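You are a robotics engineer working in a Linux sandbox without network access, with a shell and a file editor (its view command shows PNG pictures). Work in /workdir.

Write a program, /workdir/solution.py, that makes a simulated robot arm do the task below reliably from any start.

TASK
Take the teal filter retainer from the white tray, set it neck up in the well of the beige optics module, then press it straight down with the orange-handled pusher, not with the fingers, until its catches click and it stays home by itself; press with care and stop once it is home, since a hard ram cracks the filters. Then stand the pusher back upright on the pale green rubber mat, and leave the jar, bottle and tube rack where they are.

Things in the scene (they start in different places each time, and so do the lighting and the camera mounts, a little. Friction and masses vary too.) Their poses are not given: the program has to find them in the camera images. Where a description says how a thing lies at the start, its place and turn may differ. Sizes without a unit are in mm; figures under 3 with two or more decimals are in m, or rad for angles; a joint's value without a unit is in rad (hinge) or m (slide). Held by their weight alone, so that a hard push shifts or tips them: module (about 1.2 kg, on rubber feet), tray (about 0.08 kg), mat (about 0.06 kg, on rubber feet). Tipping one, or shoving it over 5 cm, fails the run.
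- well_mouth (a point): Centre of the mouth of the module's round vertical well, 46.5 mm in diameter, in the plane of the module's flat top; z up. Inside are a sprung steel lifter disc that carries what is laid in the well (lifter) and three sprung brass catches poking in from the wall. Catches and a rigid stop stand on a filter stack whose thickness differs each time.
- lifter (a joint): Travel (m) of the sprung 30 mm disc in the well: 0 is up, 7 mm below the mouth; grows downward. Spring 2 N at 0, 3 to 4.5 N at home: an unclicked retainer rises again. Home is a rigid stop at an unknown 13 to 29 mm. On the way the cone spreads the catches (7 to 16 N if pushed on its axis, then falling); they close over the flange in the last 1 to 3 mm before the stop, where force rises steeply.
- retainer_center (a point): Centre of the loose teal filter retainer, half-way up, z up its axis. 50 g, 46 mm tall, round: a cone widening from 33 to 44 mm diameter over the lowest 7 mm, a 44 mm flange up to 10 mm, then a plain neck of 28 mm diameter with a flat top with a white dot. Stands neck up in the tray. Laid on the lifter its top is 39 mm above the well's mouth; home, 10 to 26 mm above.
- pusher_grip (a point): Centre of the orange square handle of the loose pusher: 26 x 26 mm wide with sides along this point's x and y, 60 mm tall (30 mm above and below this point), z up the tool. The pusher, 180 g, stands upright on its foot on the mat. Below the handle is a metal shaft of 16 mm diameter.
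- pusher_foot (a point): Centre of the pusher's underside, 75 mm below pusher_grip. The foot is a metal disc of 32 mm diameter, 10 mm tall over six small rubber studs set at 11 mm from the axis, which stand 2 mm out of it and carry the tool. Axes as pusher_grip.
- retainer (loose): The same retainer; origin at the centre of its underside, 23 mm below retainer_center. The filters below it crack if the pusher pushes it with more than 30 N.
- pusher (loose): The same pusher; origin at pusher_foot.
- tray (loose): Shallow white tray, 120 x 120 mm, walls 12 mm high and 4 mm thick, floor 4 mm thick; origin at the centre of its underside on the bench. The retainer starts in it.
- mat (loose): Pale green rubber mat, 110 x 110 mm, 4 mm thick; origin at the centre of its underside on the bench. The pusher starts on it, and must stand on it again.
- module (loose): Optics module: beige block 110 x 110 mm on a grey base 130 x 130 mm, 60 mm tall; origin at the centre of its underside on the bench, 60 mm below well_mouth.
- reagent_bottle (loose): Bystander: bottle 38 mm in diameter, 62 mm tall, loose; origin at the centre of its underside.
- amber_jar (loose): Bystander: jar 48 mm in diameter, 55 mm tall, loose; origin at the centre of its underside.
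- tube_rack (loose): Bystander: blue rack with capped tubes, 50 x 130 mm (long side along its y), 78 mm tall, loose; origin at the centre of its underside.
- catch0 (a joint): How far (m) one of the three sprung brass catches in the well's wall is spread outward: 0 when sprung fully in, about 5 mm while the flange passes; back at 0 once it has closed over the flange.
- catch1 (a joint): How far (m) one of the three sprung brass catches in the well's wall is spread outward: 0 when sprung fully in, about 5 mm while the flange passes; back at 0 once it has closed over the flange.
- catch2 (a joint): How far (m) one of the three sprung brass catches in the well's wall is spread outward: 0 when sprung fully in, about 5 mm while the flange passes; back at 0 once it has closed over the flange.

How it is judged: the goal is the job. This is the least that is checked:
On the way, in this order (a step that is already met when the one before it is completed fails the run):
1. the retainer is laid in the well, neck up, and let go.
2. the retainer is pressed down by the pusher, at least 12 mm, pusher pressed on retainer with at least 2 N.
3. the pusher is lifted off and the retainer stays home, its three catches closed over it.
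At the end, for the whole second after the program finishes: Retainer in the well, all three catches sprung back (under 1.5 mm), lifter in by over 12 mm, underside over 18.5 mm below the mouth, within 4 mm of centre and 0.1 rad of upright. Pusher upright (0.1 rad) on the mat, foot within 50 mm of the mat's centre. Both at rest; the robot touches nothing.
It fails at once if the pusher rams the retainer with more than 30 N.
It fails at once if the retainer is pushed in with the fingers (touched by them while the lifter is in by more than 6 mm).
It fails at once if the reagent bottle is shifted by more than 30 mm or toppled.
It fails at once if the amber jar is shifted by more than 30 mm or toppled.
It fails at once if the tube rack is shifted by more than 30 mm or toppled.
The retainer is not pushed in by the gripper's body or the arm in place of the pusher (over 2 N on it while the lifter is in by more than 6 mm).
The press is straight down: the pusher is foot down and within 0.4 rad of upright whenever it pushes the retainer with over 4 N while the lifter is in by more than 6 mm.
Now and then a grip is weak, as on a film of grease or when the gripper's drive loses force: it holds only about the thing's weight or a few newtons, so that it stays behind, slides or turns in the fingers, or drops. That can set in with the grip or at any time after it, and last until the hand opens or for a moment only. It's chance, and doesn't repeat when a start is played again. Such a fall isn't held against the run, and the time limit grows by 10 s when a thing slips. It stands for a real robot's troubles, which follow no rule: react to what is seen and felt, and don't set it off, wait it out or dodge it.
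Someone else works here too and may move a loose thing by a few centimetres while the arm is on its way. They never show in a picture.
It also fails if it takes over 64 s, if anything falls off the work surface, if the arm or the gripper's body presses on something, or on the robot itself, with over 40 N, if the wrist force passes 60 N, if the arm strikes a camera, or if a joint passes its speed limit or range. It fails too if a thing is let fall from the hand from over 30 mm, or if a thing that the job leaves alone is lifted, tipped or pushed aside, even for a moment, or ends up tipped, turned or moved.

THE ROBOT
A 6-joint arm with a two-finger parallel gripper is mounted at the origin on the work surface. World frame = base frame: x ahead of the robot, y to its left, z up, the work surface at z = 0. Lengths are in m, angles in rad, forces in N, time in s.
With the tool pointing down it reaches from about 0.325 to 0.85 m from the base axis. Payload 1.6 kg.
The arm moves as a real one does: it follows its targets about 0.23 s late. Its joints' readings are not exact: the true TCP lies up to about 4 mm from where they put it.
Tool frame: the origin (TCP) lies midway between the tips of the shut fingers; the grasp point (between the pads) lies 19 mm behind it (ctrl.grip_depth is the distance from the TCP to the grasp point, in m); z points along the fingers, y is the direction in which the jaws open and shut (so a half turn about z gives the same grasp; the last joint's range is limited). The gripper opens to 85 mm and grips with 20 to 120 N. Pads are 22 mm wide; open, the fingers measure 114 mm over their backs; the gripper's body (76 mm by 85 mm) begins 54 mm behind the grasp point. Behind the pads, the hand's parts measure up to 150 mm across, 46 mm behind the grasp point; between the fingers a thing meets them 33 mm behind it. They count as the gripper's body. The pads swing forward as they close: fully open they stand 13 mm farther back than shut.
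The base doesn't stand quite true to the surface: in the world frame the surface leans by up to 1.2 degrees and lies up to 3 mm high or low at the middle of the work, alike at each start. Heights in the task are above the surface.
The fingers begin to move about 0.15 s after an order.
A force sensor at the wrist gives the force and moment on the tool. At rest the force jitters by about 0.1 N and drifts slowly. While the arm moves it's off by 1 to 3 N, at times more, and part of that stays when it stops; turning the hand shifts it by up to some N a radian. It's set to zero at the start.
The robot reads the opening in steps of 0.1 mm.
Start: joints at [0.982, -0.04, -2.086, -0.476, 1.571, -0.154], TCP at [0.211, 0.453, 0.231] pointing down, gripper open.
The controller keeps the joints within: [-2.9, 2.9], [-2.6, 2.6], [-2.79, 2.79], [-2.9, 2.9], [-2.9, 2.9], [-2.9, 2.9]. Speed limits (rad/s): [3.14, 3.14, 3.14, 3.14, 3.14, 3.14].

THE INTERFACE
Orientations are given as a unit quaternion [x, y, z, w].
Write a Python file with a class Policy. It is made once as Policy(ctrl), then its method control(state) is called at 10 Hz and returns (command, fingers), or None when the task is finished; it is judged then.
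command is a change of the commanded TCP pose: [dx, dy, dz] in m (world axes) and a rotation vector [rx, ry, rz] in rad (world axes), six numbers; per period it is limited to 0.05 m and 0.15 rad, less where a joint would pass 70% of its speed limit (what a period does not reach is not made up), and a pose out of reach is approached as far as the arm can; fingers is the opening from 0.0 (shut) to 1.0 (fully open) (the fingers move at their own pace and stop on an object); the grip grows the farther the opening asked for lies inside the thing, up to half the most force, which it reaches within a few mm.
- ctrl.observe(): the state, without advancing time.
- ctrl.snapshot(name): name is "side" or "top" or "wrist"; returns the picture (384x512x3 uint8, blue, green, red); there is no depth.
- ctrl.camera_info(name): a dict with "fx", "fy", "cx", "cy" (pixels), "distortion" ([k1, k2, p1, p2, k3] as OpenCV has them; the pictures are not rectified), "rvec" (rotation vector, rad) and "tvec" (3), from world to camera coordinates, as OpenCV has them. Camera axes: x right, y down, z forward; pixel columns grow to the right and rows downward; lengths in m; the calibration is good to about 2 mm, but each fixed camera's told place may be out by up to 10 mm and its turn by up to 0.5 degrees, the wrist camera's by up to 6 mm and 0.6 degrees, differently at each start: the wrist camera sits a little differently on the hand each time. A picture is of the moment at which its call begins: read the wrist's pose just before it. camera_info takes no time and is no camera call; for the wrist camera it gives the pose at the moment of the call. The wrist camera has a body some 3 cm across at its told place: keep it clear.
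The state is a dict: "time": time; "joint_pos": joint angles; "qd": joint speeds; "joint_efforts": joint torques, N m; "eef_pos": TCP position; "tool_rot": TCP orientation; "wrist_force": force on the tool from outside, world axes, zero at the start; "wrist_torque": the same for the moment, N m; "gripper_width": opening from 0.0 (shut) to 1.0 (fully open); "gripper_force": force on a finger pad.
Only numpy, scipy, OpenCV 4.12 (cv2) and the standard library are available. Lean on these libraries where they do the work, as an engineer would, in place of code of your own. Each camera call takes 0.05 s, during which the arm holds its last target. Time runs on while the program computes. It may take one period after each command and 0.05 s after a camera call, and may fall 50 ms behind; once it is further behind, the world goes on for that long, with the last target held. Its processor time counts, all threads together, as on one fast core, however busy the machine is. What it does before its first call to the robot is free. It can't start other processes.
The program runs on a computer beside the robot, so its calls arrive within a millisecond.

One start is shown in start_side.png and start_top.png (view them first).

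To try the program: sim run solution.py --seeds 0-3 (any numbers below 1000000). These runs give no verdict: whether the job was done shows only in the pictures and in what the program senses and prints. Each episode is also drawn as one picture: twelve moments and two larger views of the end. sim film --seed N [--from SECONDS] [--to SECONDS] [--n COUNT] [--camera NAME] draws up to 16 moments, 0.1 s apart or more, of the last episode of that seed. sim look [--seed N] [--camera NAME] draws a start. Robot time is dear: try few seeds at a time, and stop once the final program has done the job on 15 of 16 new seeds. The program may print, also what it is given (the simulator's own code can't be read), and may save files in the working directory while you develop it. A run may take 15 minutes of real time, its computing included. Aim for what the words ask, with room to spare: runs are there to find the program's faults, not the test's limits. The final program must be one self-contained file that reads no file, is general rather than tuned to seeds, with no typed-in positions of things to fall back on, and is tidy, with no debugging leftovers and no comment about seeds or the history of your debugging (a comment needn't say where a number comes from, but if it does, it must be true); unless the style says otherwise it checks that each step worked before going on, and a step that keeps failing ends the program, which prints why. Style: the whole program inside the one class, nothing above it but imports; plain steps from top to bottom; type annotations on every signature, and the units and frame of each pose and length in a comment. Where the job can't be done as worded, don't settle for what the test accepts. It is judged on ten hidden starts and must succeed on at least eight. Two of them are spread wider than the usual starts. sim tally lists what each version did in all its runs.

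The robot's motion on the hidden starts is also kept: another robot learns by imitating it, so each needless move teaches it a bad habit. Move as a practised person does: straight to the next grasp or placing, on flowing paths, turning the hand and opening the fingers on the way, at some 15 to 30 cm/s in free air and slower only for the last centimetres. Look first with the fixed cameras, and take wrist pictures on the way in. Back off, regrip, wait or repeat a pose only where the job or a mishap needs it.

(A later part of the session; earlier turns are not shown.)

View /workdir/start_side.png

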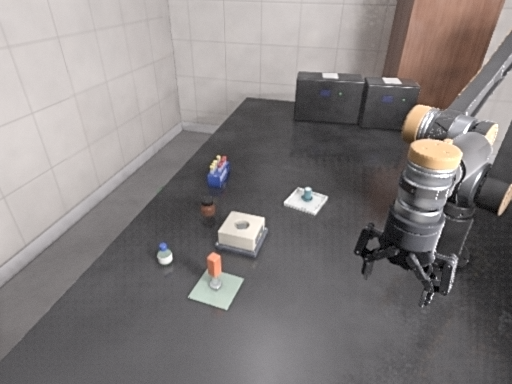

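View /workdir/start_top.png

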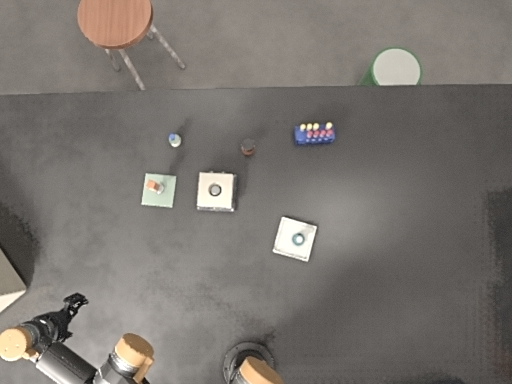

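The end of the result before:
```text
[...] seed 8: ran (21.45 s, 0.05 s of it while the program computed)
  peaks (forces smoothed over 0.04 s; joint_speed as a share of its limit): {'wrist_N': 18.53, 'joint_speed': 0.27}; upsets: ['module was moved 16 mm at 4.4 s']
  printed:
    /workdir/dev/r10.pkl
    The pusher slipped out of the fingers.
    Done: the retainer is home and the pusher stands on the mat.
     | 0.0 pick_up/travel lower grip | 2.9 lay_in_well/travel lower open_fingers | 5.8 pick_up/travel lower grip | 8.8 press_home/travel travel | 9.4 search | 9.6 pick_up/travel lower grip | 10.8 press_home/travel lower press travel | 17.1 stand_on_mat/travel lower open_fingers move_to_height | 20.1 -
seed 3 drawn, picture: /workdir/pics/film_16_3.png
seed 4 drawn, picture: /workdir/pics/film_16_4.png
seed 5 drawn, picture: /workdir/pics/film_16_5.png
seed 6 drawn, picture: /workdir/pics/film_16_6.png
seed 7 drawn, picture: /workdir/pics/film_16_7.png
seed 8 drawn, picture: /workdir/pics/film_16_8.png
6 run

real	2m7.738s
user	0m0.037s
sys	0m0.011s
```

```bash
cd /workdir; cat > dev/sum.py <<'E'
import sys,pickle,numpy as np
np.set_printoptions(precision=1,suppress=True,linewidth=220)
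for r in sys.argv[1:]:
    log,pics,fits=pickle.load(open(f'dev/r{r}.pkl','rb'))
    pr=[l for l in log if l[3].endswith('/press')]
    print('run',r,'cpu max',round(max(l[4] for l in log[1:]),3),'minmatch',{n:round(np.median([f[3] for f in fits if f[1]==n]),2) for n in {f[1] for f in fits}},'shift %.1f'%(fits[-1][6]*1000), 'weak@',[round(l[0]['time'],1) for l in log if l[2]<.02 and 0<l[0]['gripper_force']<45 and 'grip' not in l[3]])
    mod=None
    for f in fits:
        if f[1]=='module' and f[3]>.6: mod=f[2]
        if f[1]=='cap': print('   cap t=%.1f'%pics[f[0]][2]['time'],(np.linalg.inv(mod)@f[2])[:3,3]*1000,round(f[3],2))
    la=[l for l in log if l[3].startswith('lay')]
    print('   lay Fz max %.1f'%max(l[0]['wrist_force'][2]-l[5] for l in la[-8:]),'mat Fz max %.1f'%max(l[0]['wrist_force'][2]-l[5] for l in log[-22:]))
    if pr:
        F=np.array([l[0]['wrist_force'][2]-l[5] for l in pr]);print('   F',' '.join('%.0f'%x for x in F))
        l=pr[-3];from scipy.spatial.transform import Rotation as R
        print('   foot at stop',(np.linalg.inv(l[6]['module'])@[*(l[0]['eef_pos']+R.from_quat(l[0]['tool_rot']).apply(l[7][:3,3])),1])[:3]*1000-[0,0,46])
E
python3 dev/sum.py 6 7 8 9 10 11; python3 dev/an.py 10 l 8.3 10.9; python3 dev/an.py 6 p; cp dev/b.png dev/c.png; python3 dev/an.py 7 p; python3 -c "
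import cv2,numpy as np
cv2.imwrite('dev/a.png',np.vstack([cv2.imread('dev/c.png')[:920],cv2.imread('dev/b.png')[:920]]))"
```

View /workdir/dev/a.png

View /workdir/pics/film_16_6.png

```text
run 6 cpu max 0.077 minmatch {'pusher': np.float64(0.8), 'retainer': np.float64(0.83), 'module': np.float64(0.97), 'cap': np.float64(0.95), 'mat': np.float64(0.99)} shift -1.0 weak@ []
   cap t=5.9 [-0.2  0.7 50.6] 0.95
   lay Fz max 0.9 mat Fz max 1.8
   F -1 -1 -1 -0 -0 -1 -1 -1 -0 -0 -1 0 -0 0 0 0 1 6 6 5 7 7 7 8 2 1 -0 -0 -0 -1 1 3 8 12 16 18
   foot at stop [ 0.7 -1.2 22.7]
run 7 cpu max 0.08 minmatch {'pusher': np.float64(0.79), 'retainer': np.float64(0.87), 'module': np.float64(0.99), 'cap': np.float64(0.96), 'mat': np.float64(0.96)} shift 1.0 weak@ []
   cap t=7.2 [-0.2  1.  48.3] 0.99
   cap t=16.9 [-0.7 -1.3 25.9] 0.92
   lay Fz max 0.6 mat Fz max 1.7
   F 0 0 0 0 -0 -0 0 0 0 1 1 0 1 2 1 2 2 6 9 9 9 8 10 11 10 3 1 0 0 0 2 3 8 12 16 17
   foot at stop [ 1.   0.2 22.6]
run 8 cpu max 0.072 minmatch {'pusher': np.float64(0.79), 'retainer': np.float64(0.85), 'module': np.float64(0.87), 'cap': np.float64(0.89), 'mat': np.float64(0.99)} shift -0.5 weak@ [9.6]
   cap t=5.5 [-0.4  1.  51.4] 0.85
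   cap t=14.7 [-1.2  1.1 33.9] 0.92
   lay Fz max 0.1 mat Fz max 15.4
   F -0 0 -1 -0 -0 0 0 1 0 1 2 6 8 7 6 7 6 7 1 -0 -0 -0 1 1 5 8 11 14 16 17
   foot at stop [ 1.2 -1.5 32.7]
run 9 cpu max 0.07 minmatch {'pusher': np.float64(0.8), 'retainer': np.float64(0.88), 'module': np.float64(0.99), 'cap': np.float64(0.98), 'mat': np.float64(0.99)} shift 0.6 weak@ []
   cap t=6.5 [-0.5  0.7 48.4] 1.0
   cap t=15.0 [-0.5  0.3 34.3] 0.95
   lay Fz max 1.0 mat Fz max 2.0
   F 0 1 0 0 0 0 0 -0 0 1 1 1 1 4 8 6 7 8 8 9 7 2 0 1 1 1 1 2 5 9 12 15 16
   foot at stop [ 0.8 -1.3 28.3]
run 10 cpu max 0.11 minmatch {'pusher': np.float64(0.84), 'retainer': np.float64(0.85), 'module': np.float64(0.95), 'cap': np.float64(0.91), 'mat': np.float64(0.99)} shift 3.3 weak@ [9.0, 9.2, 9.2]
   cap t=5.8 [-0.7  0.7 51.4] 0.91
   cap t=17.1 [ 0.3  0.1 35. ] 0.92
   lay Fz max 0.6 mat Fz max 2.4
   F -1 -0 -0 -0 0 -0 -0 -0 -0 0 1 5 4 6 7 7 7 5 2 1 0 0 -0 0 0 1 6 10 13 17 18
   foot at stop [ 1.5  0.1 31.4]
run 11 cpu max 0.082 minmatch {'pusher': np.float64(0.78), 'retainer': np.float64(0.86), 'module': np.float64(0.99), 'cap': np.float64(0.89), 'mat': np.float64(1.0)} shift 2.9 weak@ []
   cap t=6.8 [-0.1  0.7 50.9] 0.96
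   cap t=15.5 [-0.4  0.6 39.5] 0.81
   lay Fz max 1.4 mat Fz max 2.8
   F -0 -0 -0 -0 -0 0 -0 0 1 3 7 8 9 8 8 9 10 9 1 -0 -0 0 0 1 3 7 10 13 15 15
   foot at stop [ 1.1 -1.4 34.1]
8.35 pick_up/grip   [ 423.7 -273.5   67.6] [ 0.3  0.3 -5.6] [-1.5  8.4 -0.5] 60.0 0
8.45 pick_up/grip   [ 423.6 -273.3   65. ] [ 0.4  0.1 -3. ] [-2.3  8.5  0. ] 60.0 0
8.55 pick_up/grip   [ 423.7 -273.1   63.7] [ 0.3 -0.1 -1.7] [-2.   8.1  0. ] 54.2 0
8.65 pick_up/grip   [ 423.8 -272.9   63.1] [ 0.3 -0.3 -1.1] [-2.  8.  0.] 39.4 0
8.75 ss_home/travel [ 424.  -272.7   62.9] [ 0.  -0.5  9.6] [-3.1 10.1  2.6] 25.3 62
8.90 ss_home/travel [ 423.9 -272.8   63. ] [ 0.1 -0.4 30.5] [-2.5  9.   1.1] 25.3 60
9.00 ss_home/travel [ 422.7 -271.4   65.1] [ 1.3 -1.8 65.9] [-1.9  7.7 -2.8] 25.4 43
9.15 _on_mat/travel [ 422.8 -271.4   81.3] [-0.2 -0.2 64.3] [-1.9  8.1 -1.2] 25.8 4
9.25 _on_mat/travel [ 423.3 -271.9  100.3] [-4.5  3.7 43.9] [-3.   9.5 -0.5] 25.5 2
9.40 search         [ 423.4 -271.7  128.4] [-4.5  3.5 15.8] [-0.8  7.8  0.8] 12.0 0
9.55 pick_up/travel [ 420.7 -269.2  139.5] [-0.9 -2.  -5.3] [-2.5  8.9 -0.1] 12.0 0
9.70 pick_up/travel [ 420.  -268.5  143.3] [  0.8  -5.6 -29.1] [-1.9  7.7  0.8] 25.3 0
9.80 pick_up/travel [ 420.4 -268.9  140.8] [  0.4  -5.1 -53. ] [-1.5  8.1  1.2] 40.1 0
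9.95 pick_up/travel [ 421.1 -271.2  125.6] [ -0.4  -2.8 -50.1] [-1.4  8.4  0.8] 59.7 0
10.05 pick_up/travel [ 421.7 -272.4  110.4] [ -1.4  -1.5 -46.8] [-1.5  8.5 -0.7] 60.0 0
10.20 pick_up/lower  [ 421.4 -272.7   88.5] [ -1.1  -1.2 -26.7] [-1.4  8.  -0.5] 60.0 0
10.30 pick_up/lower  [ 421.3 -272.7   77.7] [ -1.1  -0.7 -15.7] [-1.5  8.6 -0.7] 60.0 0
10.45 pick_up/grip   [ 420.8 -272.7   67.7] [-0.6 -0.7 -5.7] [-1.8  8.2 -0.6] 60.0 0
10.55 pick_up/grip   [ 420.5 -272.7   65. ] [-0.4 -0.7 -3. ] [-1.9  8.4 -0.8] 60.0 0
10.65 pick_up/grip   [ 420.4 -272.8   63.7] [-0.2 -0.7 -1.7] [-1.8  8.3 -0.1] 54.2 0
10.75 pick_up/grip   [ 420.2 -272.8   63.1] [-0.  -0.7 -1.1] [-1.5  8.4 -0.6] 39.4 0
10.85 ss_home/travel [ 420.2 -272.8   63. ] [-0.1 -0.6  9.5] [-3.2  9.5  2.5] 25.3 62
```

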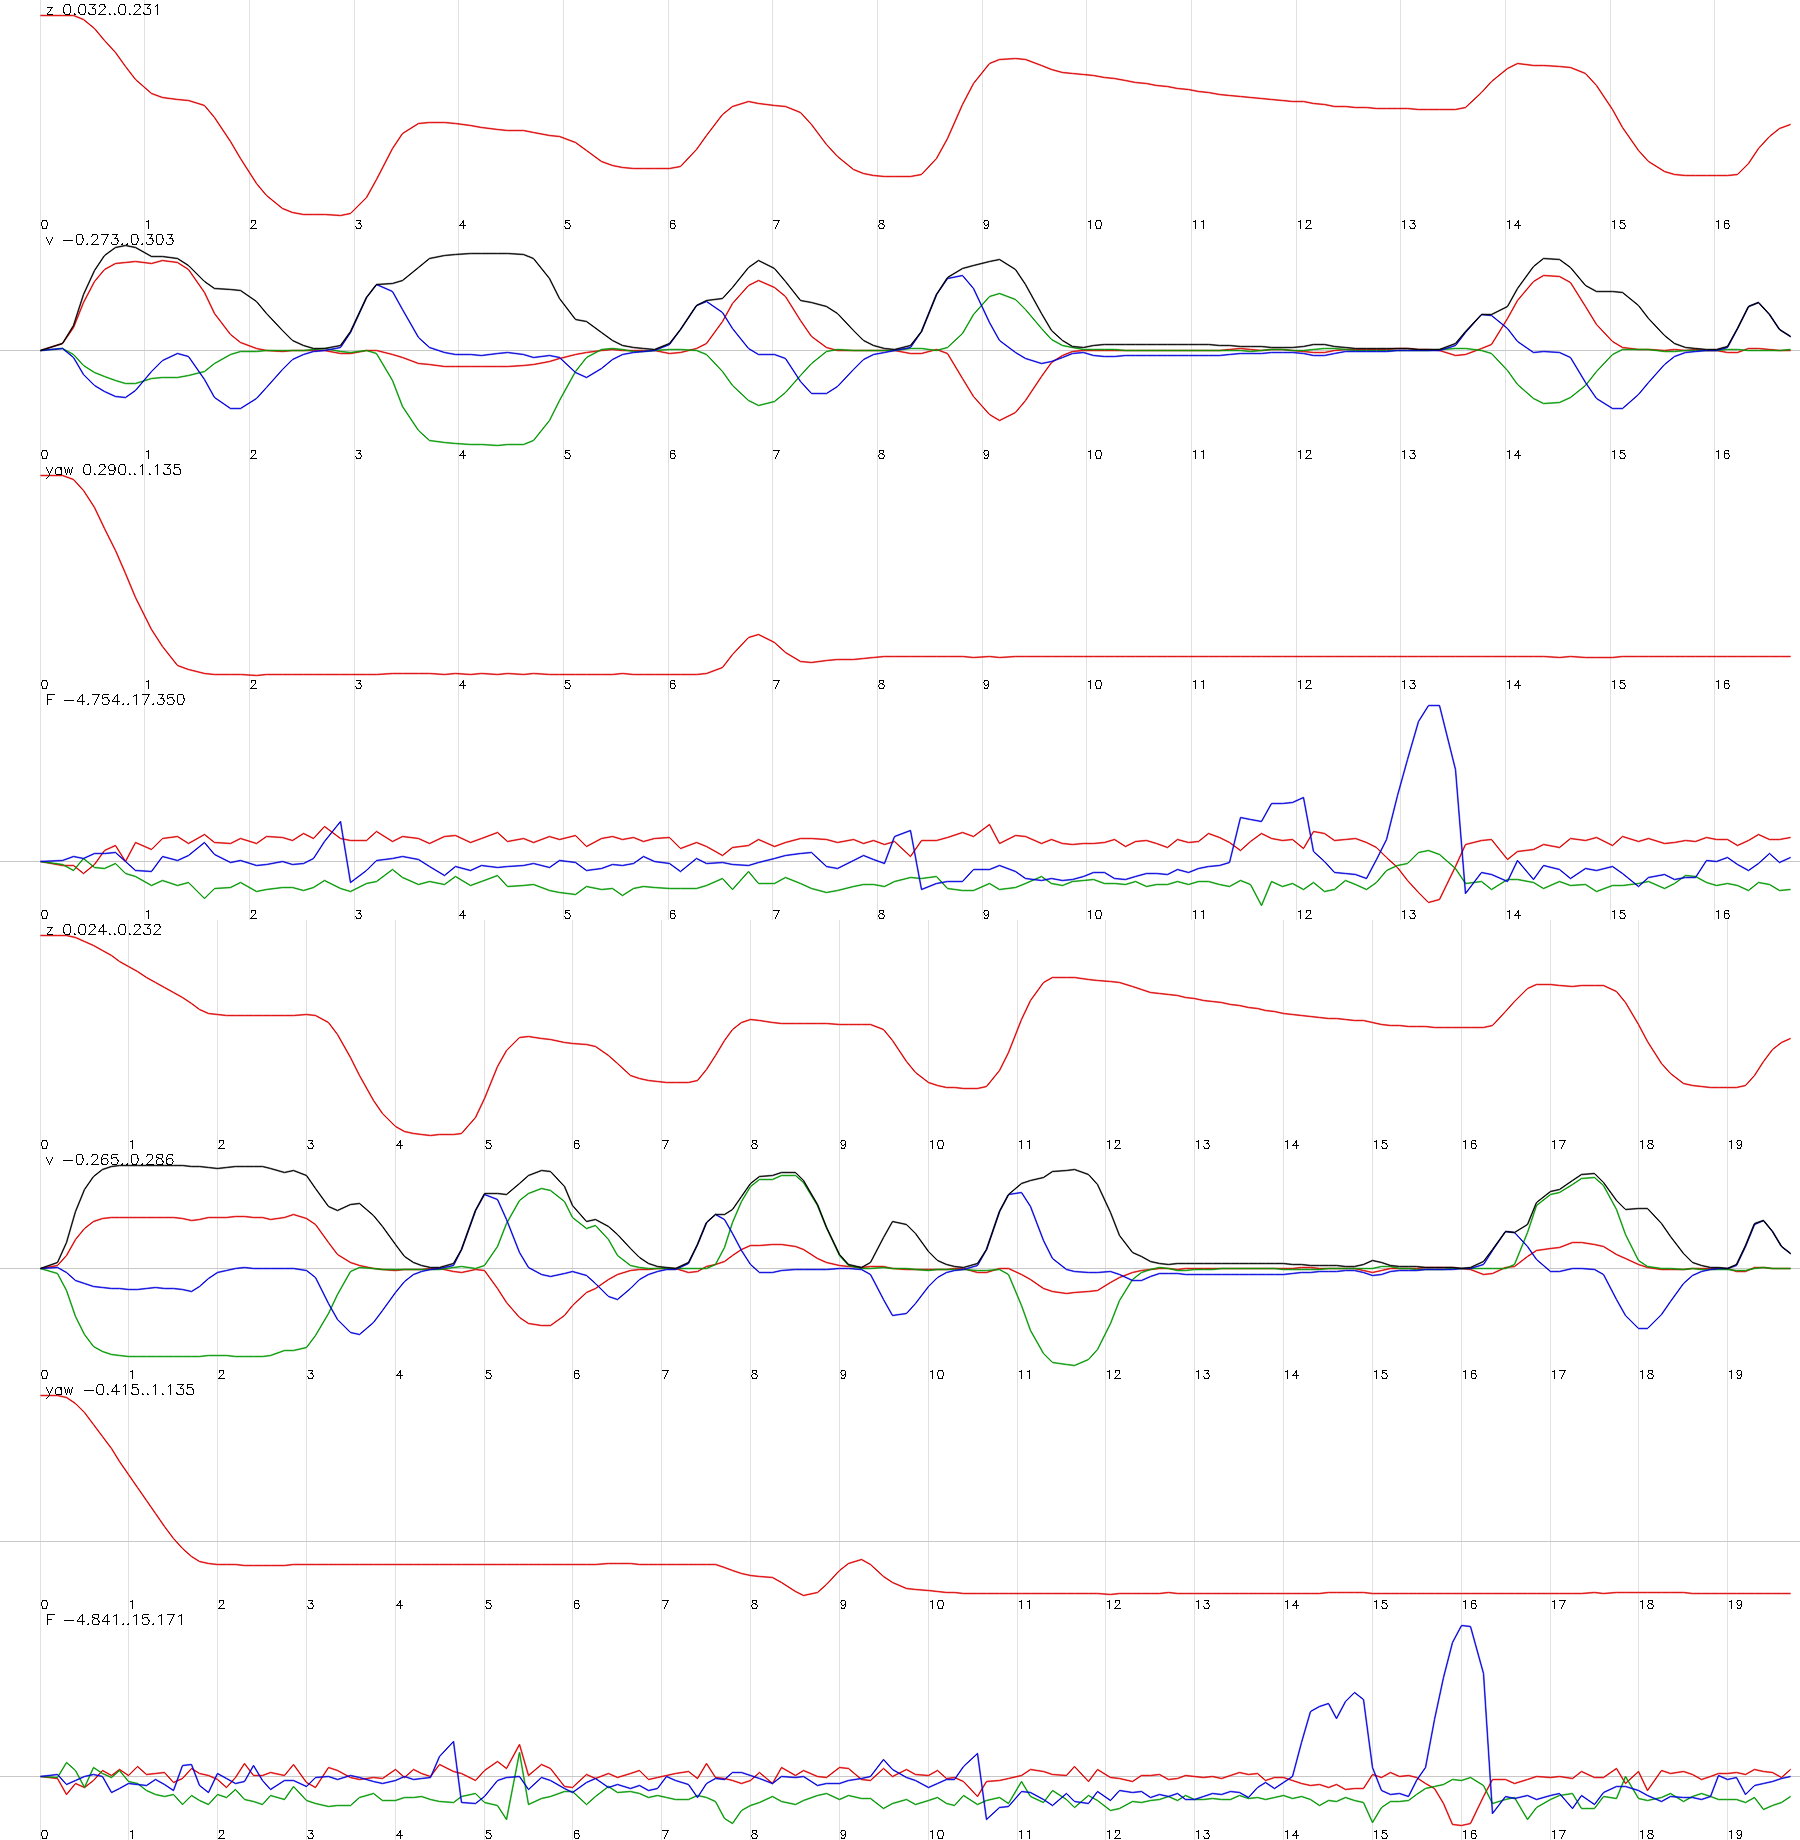

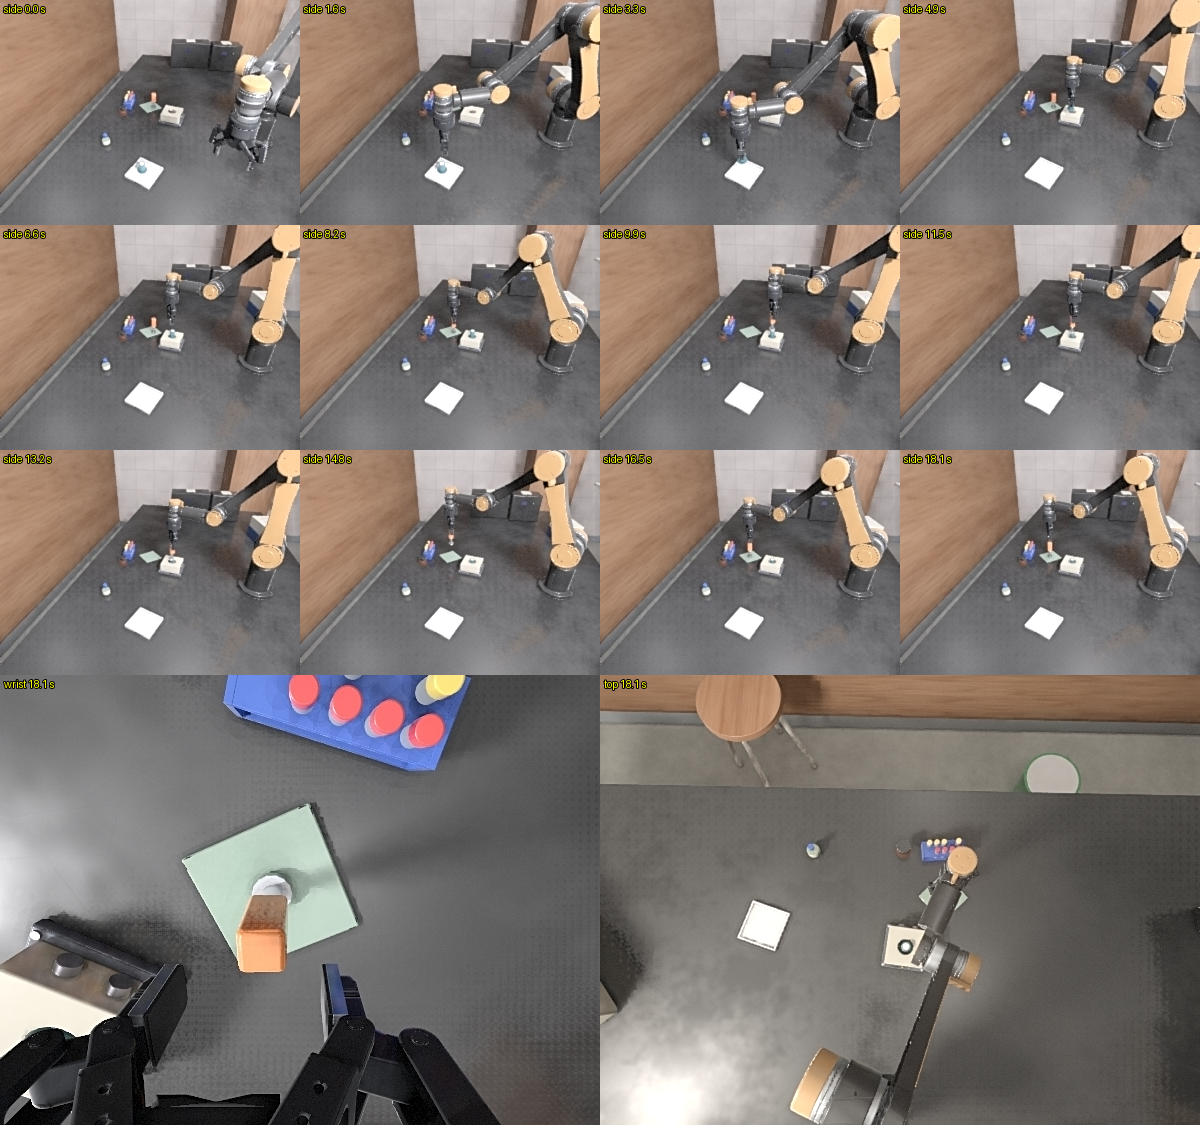

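```bash
cd /workdir; for r in 6 7 8 9 10 11; do echo run $r; python3 dev/an.py $r f 0 10.5 | grep pusher | grep -v INHAND; done; python3 - <<'E'
import pickle,numpy as np
for r in (2,3,5,6,7,8,9,10,11):
    log=pickle.load(open(f'/workdir/dev/r{r}.pkl','rb'))[0]
    for ph in('travel','lower'):
        x=np.array([l[0]['wrist_force'][2]-l[5] for l in log if l[3].endswith(ph)]);print(r,ph,np.sort(x)[-4:].round(1),end=' | ')
    print()
E
python3 dev/an.py 7 i 8.1 9.9
```

View /workdir/dev/a.png

```text
run 6
 0.00 pusher   0.62 [ 589.4 -187.3   -0.4] [-0.2 -0.2  8.2] hand [210.8 452.8 230.8]
 6.12 pusher   0.68 [ 588.  -179.9    7.1] [ 0.3 -0.  19.8] hand [450.9 -74.7  80.7]
 6.37 pusher   0.77 [ 589.7 -182.5    7.1] [-0.4  0.2 29.1] hand [452.2 -75.3 111.1]
 6.62 pusher   0.90 [ 589.9 -184.     1.3] [-1.  -0.6 20.5] hand [469.2 -87.7 140.4]
 6.87 pusher   0.86 [ 588.5 -183.8    0.6] [-0.8 -0.  18.2] hand [ 513.9 -122.3  143.6]
 7.12 pusher   0.82 [ 587.1 -183.     1.1] [ 0.3  0.4 20.4] hand [ 560.6 -160.4  140.1]
 7.37 pusher   0.86 [ 586.3 -182.1    1.2] [ 1.1  0.3 20.3] hand [ 585.2 -180.9  121.7]
 7.62 pusher   0.88 [ 586.1 -182.5    1.5] [ 1.2  0.4 21. ] hand [ 587.9 -183.    89.8]
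 8.17 pusher   0.81 [ 586.1 -182.6    1.6] [ 0.3  0.4 20.3] hand [ 587.2 -183.3   70.5]
run 7
 0.00 pusher   0.85 [538.1 248.3  -0.5] [-0.1 -0.2 74.3] hand [210.8 452.8 230.8]
 8.10 pusher   0.74 [535.5 257.    2.7] [ 0.   0.4 62.6] hand [491.1  65.6 143.3]
 8.35 pusher   0.78 [535.  256.8   3.3] [-0.4 -0.5 72.5] hand [507.3 127.7 140.1]
 8.60 pusher   0.69 [534.  257.5   3.7] [-0.4 -0.4 87.3] hand [522.5 193.5 139.6]
 8.85 pusher   0.78 [534.2 255.5   3.7] [ 0.9 -1.5 67.5] hand [530.5 241.7 139.4]
 9.10 pusher   0.80 [533.9 254.6   3.8] [ 0.9 -0.9 68.1] hand [532.7 253.8 139.2]
 9.35 pusher   0.78 [533.9 254.6   3.8] [ 0.9 -0.9 67.9] hand [533.6 254.1 138.8]
 9.60 pusher   0.83 [534.2 254.7   4.1] [ 0.9 -1.3 68. ] hand [535.6 254.8 121.8]
 9.85 pusher   0.84 [534.3 254.9   4. ] [ 0.7 -1.6 66.9] hand [535.  254.6  89.6]
10.40 pusher   0.78 [534.  254.5   4. ] [ 0.8 -0.2 67.7] hand [534.4 253.   73. ]
run 8
 0.00 pusher   0.67 [ 352.3 -263.8    0. ] [ 0.   0.  -0.3] hand [210.8 452.8 230.8]
 6.85 pusher   0.65 [ 368.6 -260.4   -8.6] [ 0.5 -0.1  7.4] hand [ 477.8 -115.   136.4]
 7.10 pusher   0.00 [ 378.7 -260.6   -3.2] [ 0.  0. 40.] hand [ 437.6 -167.7  135.8]
 7.35 pusher   0.89 [ 365.7 -261.1  -10.4] [0.2 1.  2.9] hand [ 398.9 -220.6  135.7]
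 7.60 pusher   0.80 [ 366.5 -260.5  -10.3] [ 0.9  1.  -0.3] hand [ 373.8 -255.4  128.3]
 7.85 pusher   0.91 [ 366.4 -260.5  -10. ] [ 1.3  1.1 -1.6] hand [ 367.8 -262.7   93.9]
 8.60 pusher   0.84 [ 366.3 -260.7   -9.9] [ 0.2  0.7 -1.5] hand [ 367.9 -261.9   58.8]
run 9
 0.00 pusher   0.67 [455.7 202.4   0.9] [-0.2  0.2 28.7] hand [210.8 452.8 230.8]
 7.30 pusher   0.00 [464.3 188.1   0.8] [-0.   0.1 28.5] hand [519.8  21.1 136.3]
 7.55 pusher   0.80 [455.4 200.8  -2.9] [ 0.2 -0.9 14.9] hand [500.   75.3 136.5]
 7.80 pusher   0.86 [454.5 201.7  -4.4] [ 0.9 -0.3 11.6] hand [477.4 138.5 132.9]
 8.05 pusher   0.85 [454.5 201.1  -4.9] [ 1.3  0.4 12.2] hand [460.3 185.6 132.7]
 8.30 pusher   0.81 [454.6 200.8  -5. ] [1.3 0.4 8.8] hand [455.9 200.5 114.9]
 8.55 pusher   0.75 [454.8 200.5  -4.9] [ 1.1  0.2 12.1] hand [455.6 200.4  81.6]
 9.10 pusher   0.80 [454.5 200.5  -4.9] [ 0.4  0.7 12.5] hand [455.4 199.5  64. ]
run 10
 0.00 pusher   0.88 [ 422.  -279.5   -0.3] [-0.2  0.2 73.7] hand [210.8 452.8 230.8]
 7.00 pusher   0.88 [ 421.3 -277.4   -5.1] [ 0.4  0.7 71.9] hand [472.7 -92.1 139.6]
 7.25 pusher   0.89 [ 422.1 -275.4   -5.1] [ 0.6  0.4 73. ] hand [ 454.9 -155.5  138.8]
 7.50 pusher   0.91 [ 423.2 -273.8   -4.5] [-0.1 -0.2 73.5] hand [ 437.9 -219.8  139.2]
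 7.75 pusher   0.87 [ 423.8 -272.    -5.5] [ 0.6 -1.  73.7] hand [ 425.  -264.4  130.9]
 8.00 pusher   0.84 [ 423.8 -271.3   -6. ] [ 0.5 -1.2 72.7] hand [ 423.1 -275.5   98.5]
 8.75 pusher   0.78 [ 423.7 -271.2   -5.8] [ 0.4 -0.1 73.5] hand [ 424.  -272.7   62.9]
 9.40 pusher   0.80 [ 420.3 -271.8   -4.5] [ 0.5 -1.2 67.8] hand [ 423.4 -271.7  128.4]
 9.55 pusher   0.87 [ 420.5 -271.9   -4.5] [ 0.7 -1.4 70.8] hand [ 420.7 -269.2  139.5]
 9.80 pusher   0.88 [ 420.4 -272.    -5.6] [ 0.7 -1.2 71.5] hand [ 420.4 -268.9  140.8]
10.05 pusher   0.89 [ 420.1 -271.6   -6.1] [ 0.6 -1.4 70.4] hand [ 421.7 -272.4  110.4]
10.30 pusher   0.85 [ 420.1 -271.4   -6. ] [ 0.5 -1.3 71.8] hand [ 421.3 -272.7   77.7]
run 11
 0.00 pusher   0.68 [433.1 377.   -0.2] [ 0.  -0.  64.1] hand [210.8 452.8 230.8]
 8.21 pusher   0.71 [429.5 375.3   3.3] [ 0.5 -0.7 68.1] hand [464.6 313.2 141.3]
 8.46 pusher   0.78 [430.2 374.9   3. ] [ 1.1 -0.8 69.9] hand [438.6 358.  141.8]
 8.71 pusher   0.77 [430.6 374.8   3. ] [ 1.1 -0.8 69.9] hand [431.4 373.8 133.9]
 8.96 pusher   0.82 [430.7 375.2   3. ] [ 1.1 -1.2 69.4] hand [431.3 375.3 100.7]
 9.61 pusher   0.79 [430.8 375.    3.1] [ 1.1  0.  69.5] hand [431.7 373.6  72. ]
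2 travel [ 1.7  2.2  8.5 12.7] | 2 lower [-0.4  0.   0.5  0.7] | 
3 travel [ 1.7  2.4  8.2 12.8] | 3 lower [-0.   0.   0.2  0.5] | 
5 travel [ 1.6  2.8  6.9 12.7] | 5 lower [-0.2 -0.1  0.1  0.6] | 
6 travel [ 1.7  2.7  4.9 13.6] | 6 lower [-0.6 -0.5  0.   0.3] | 
7 travel [ 1.6  2.4  6.1 12.8] | 7 lower [-0.1  0.6  0.7  0.8] | 
8 travel [ 2.   2.7  8.3 12.9] | 8 lower [-0. -0.  0. 10.] | 
9 travel [ 1.8  2.7  6.2 11.7] | 9 lower [0.  0.1 0.5 0.9] | 
10 travel [ 2.5  2.6  6.9 13.3] | 10 lower [-0.1  0.1  0.1  0.6] | 
11 travel [ 2.1  3.2  7.8 11.5] | 11 lower [0.1 0.2 0.4 0.8] |
```

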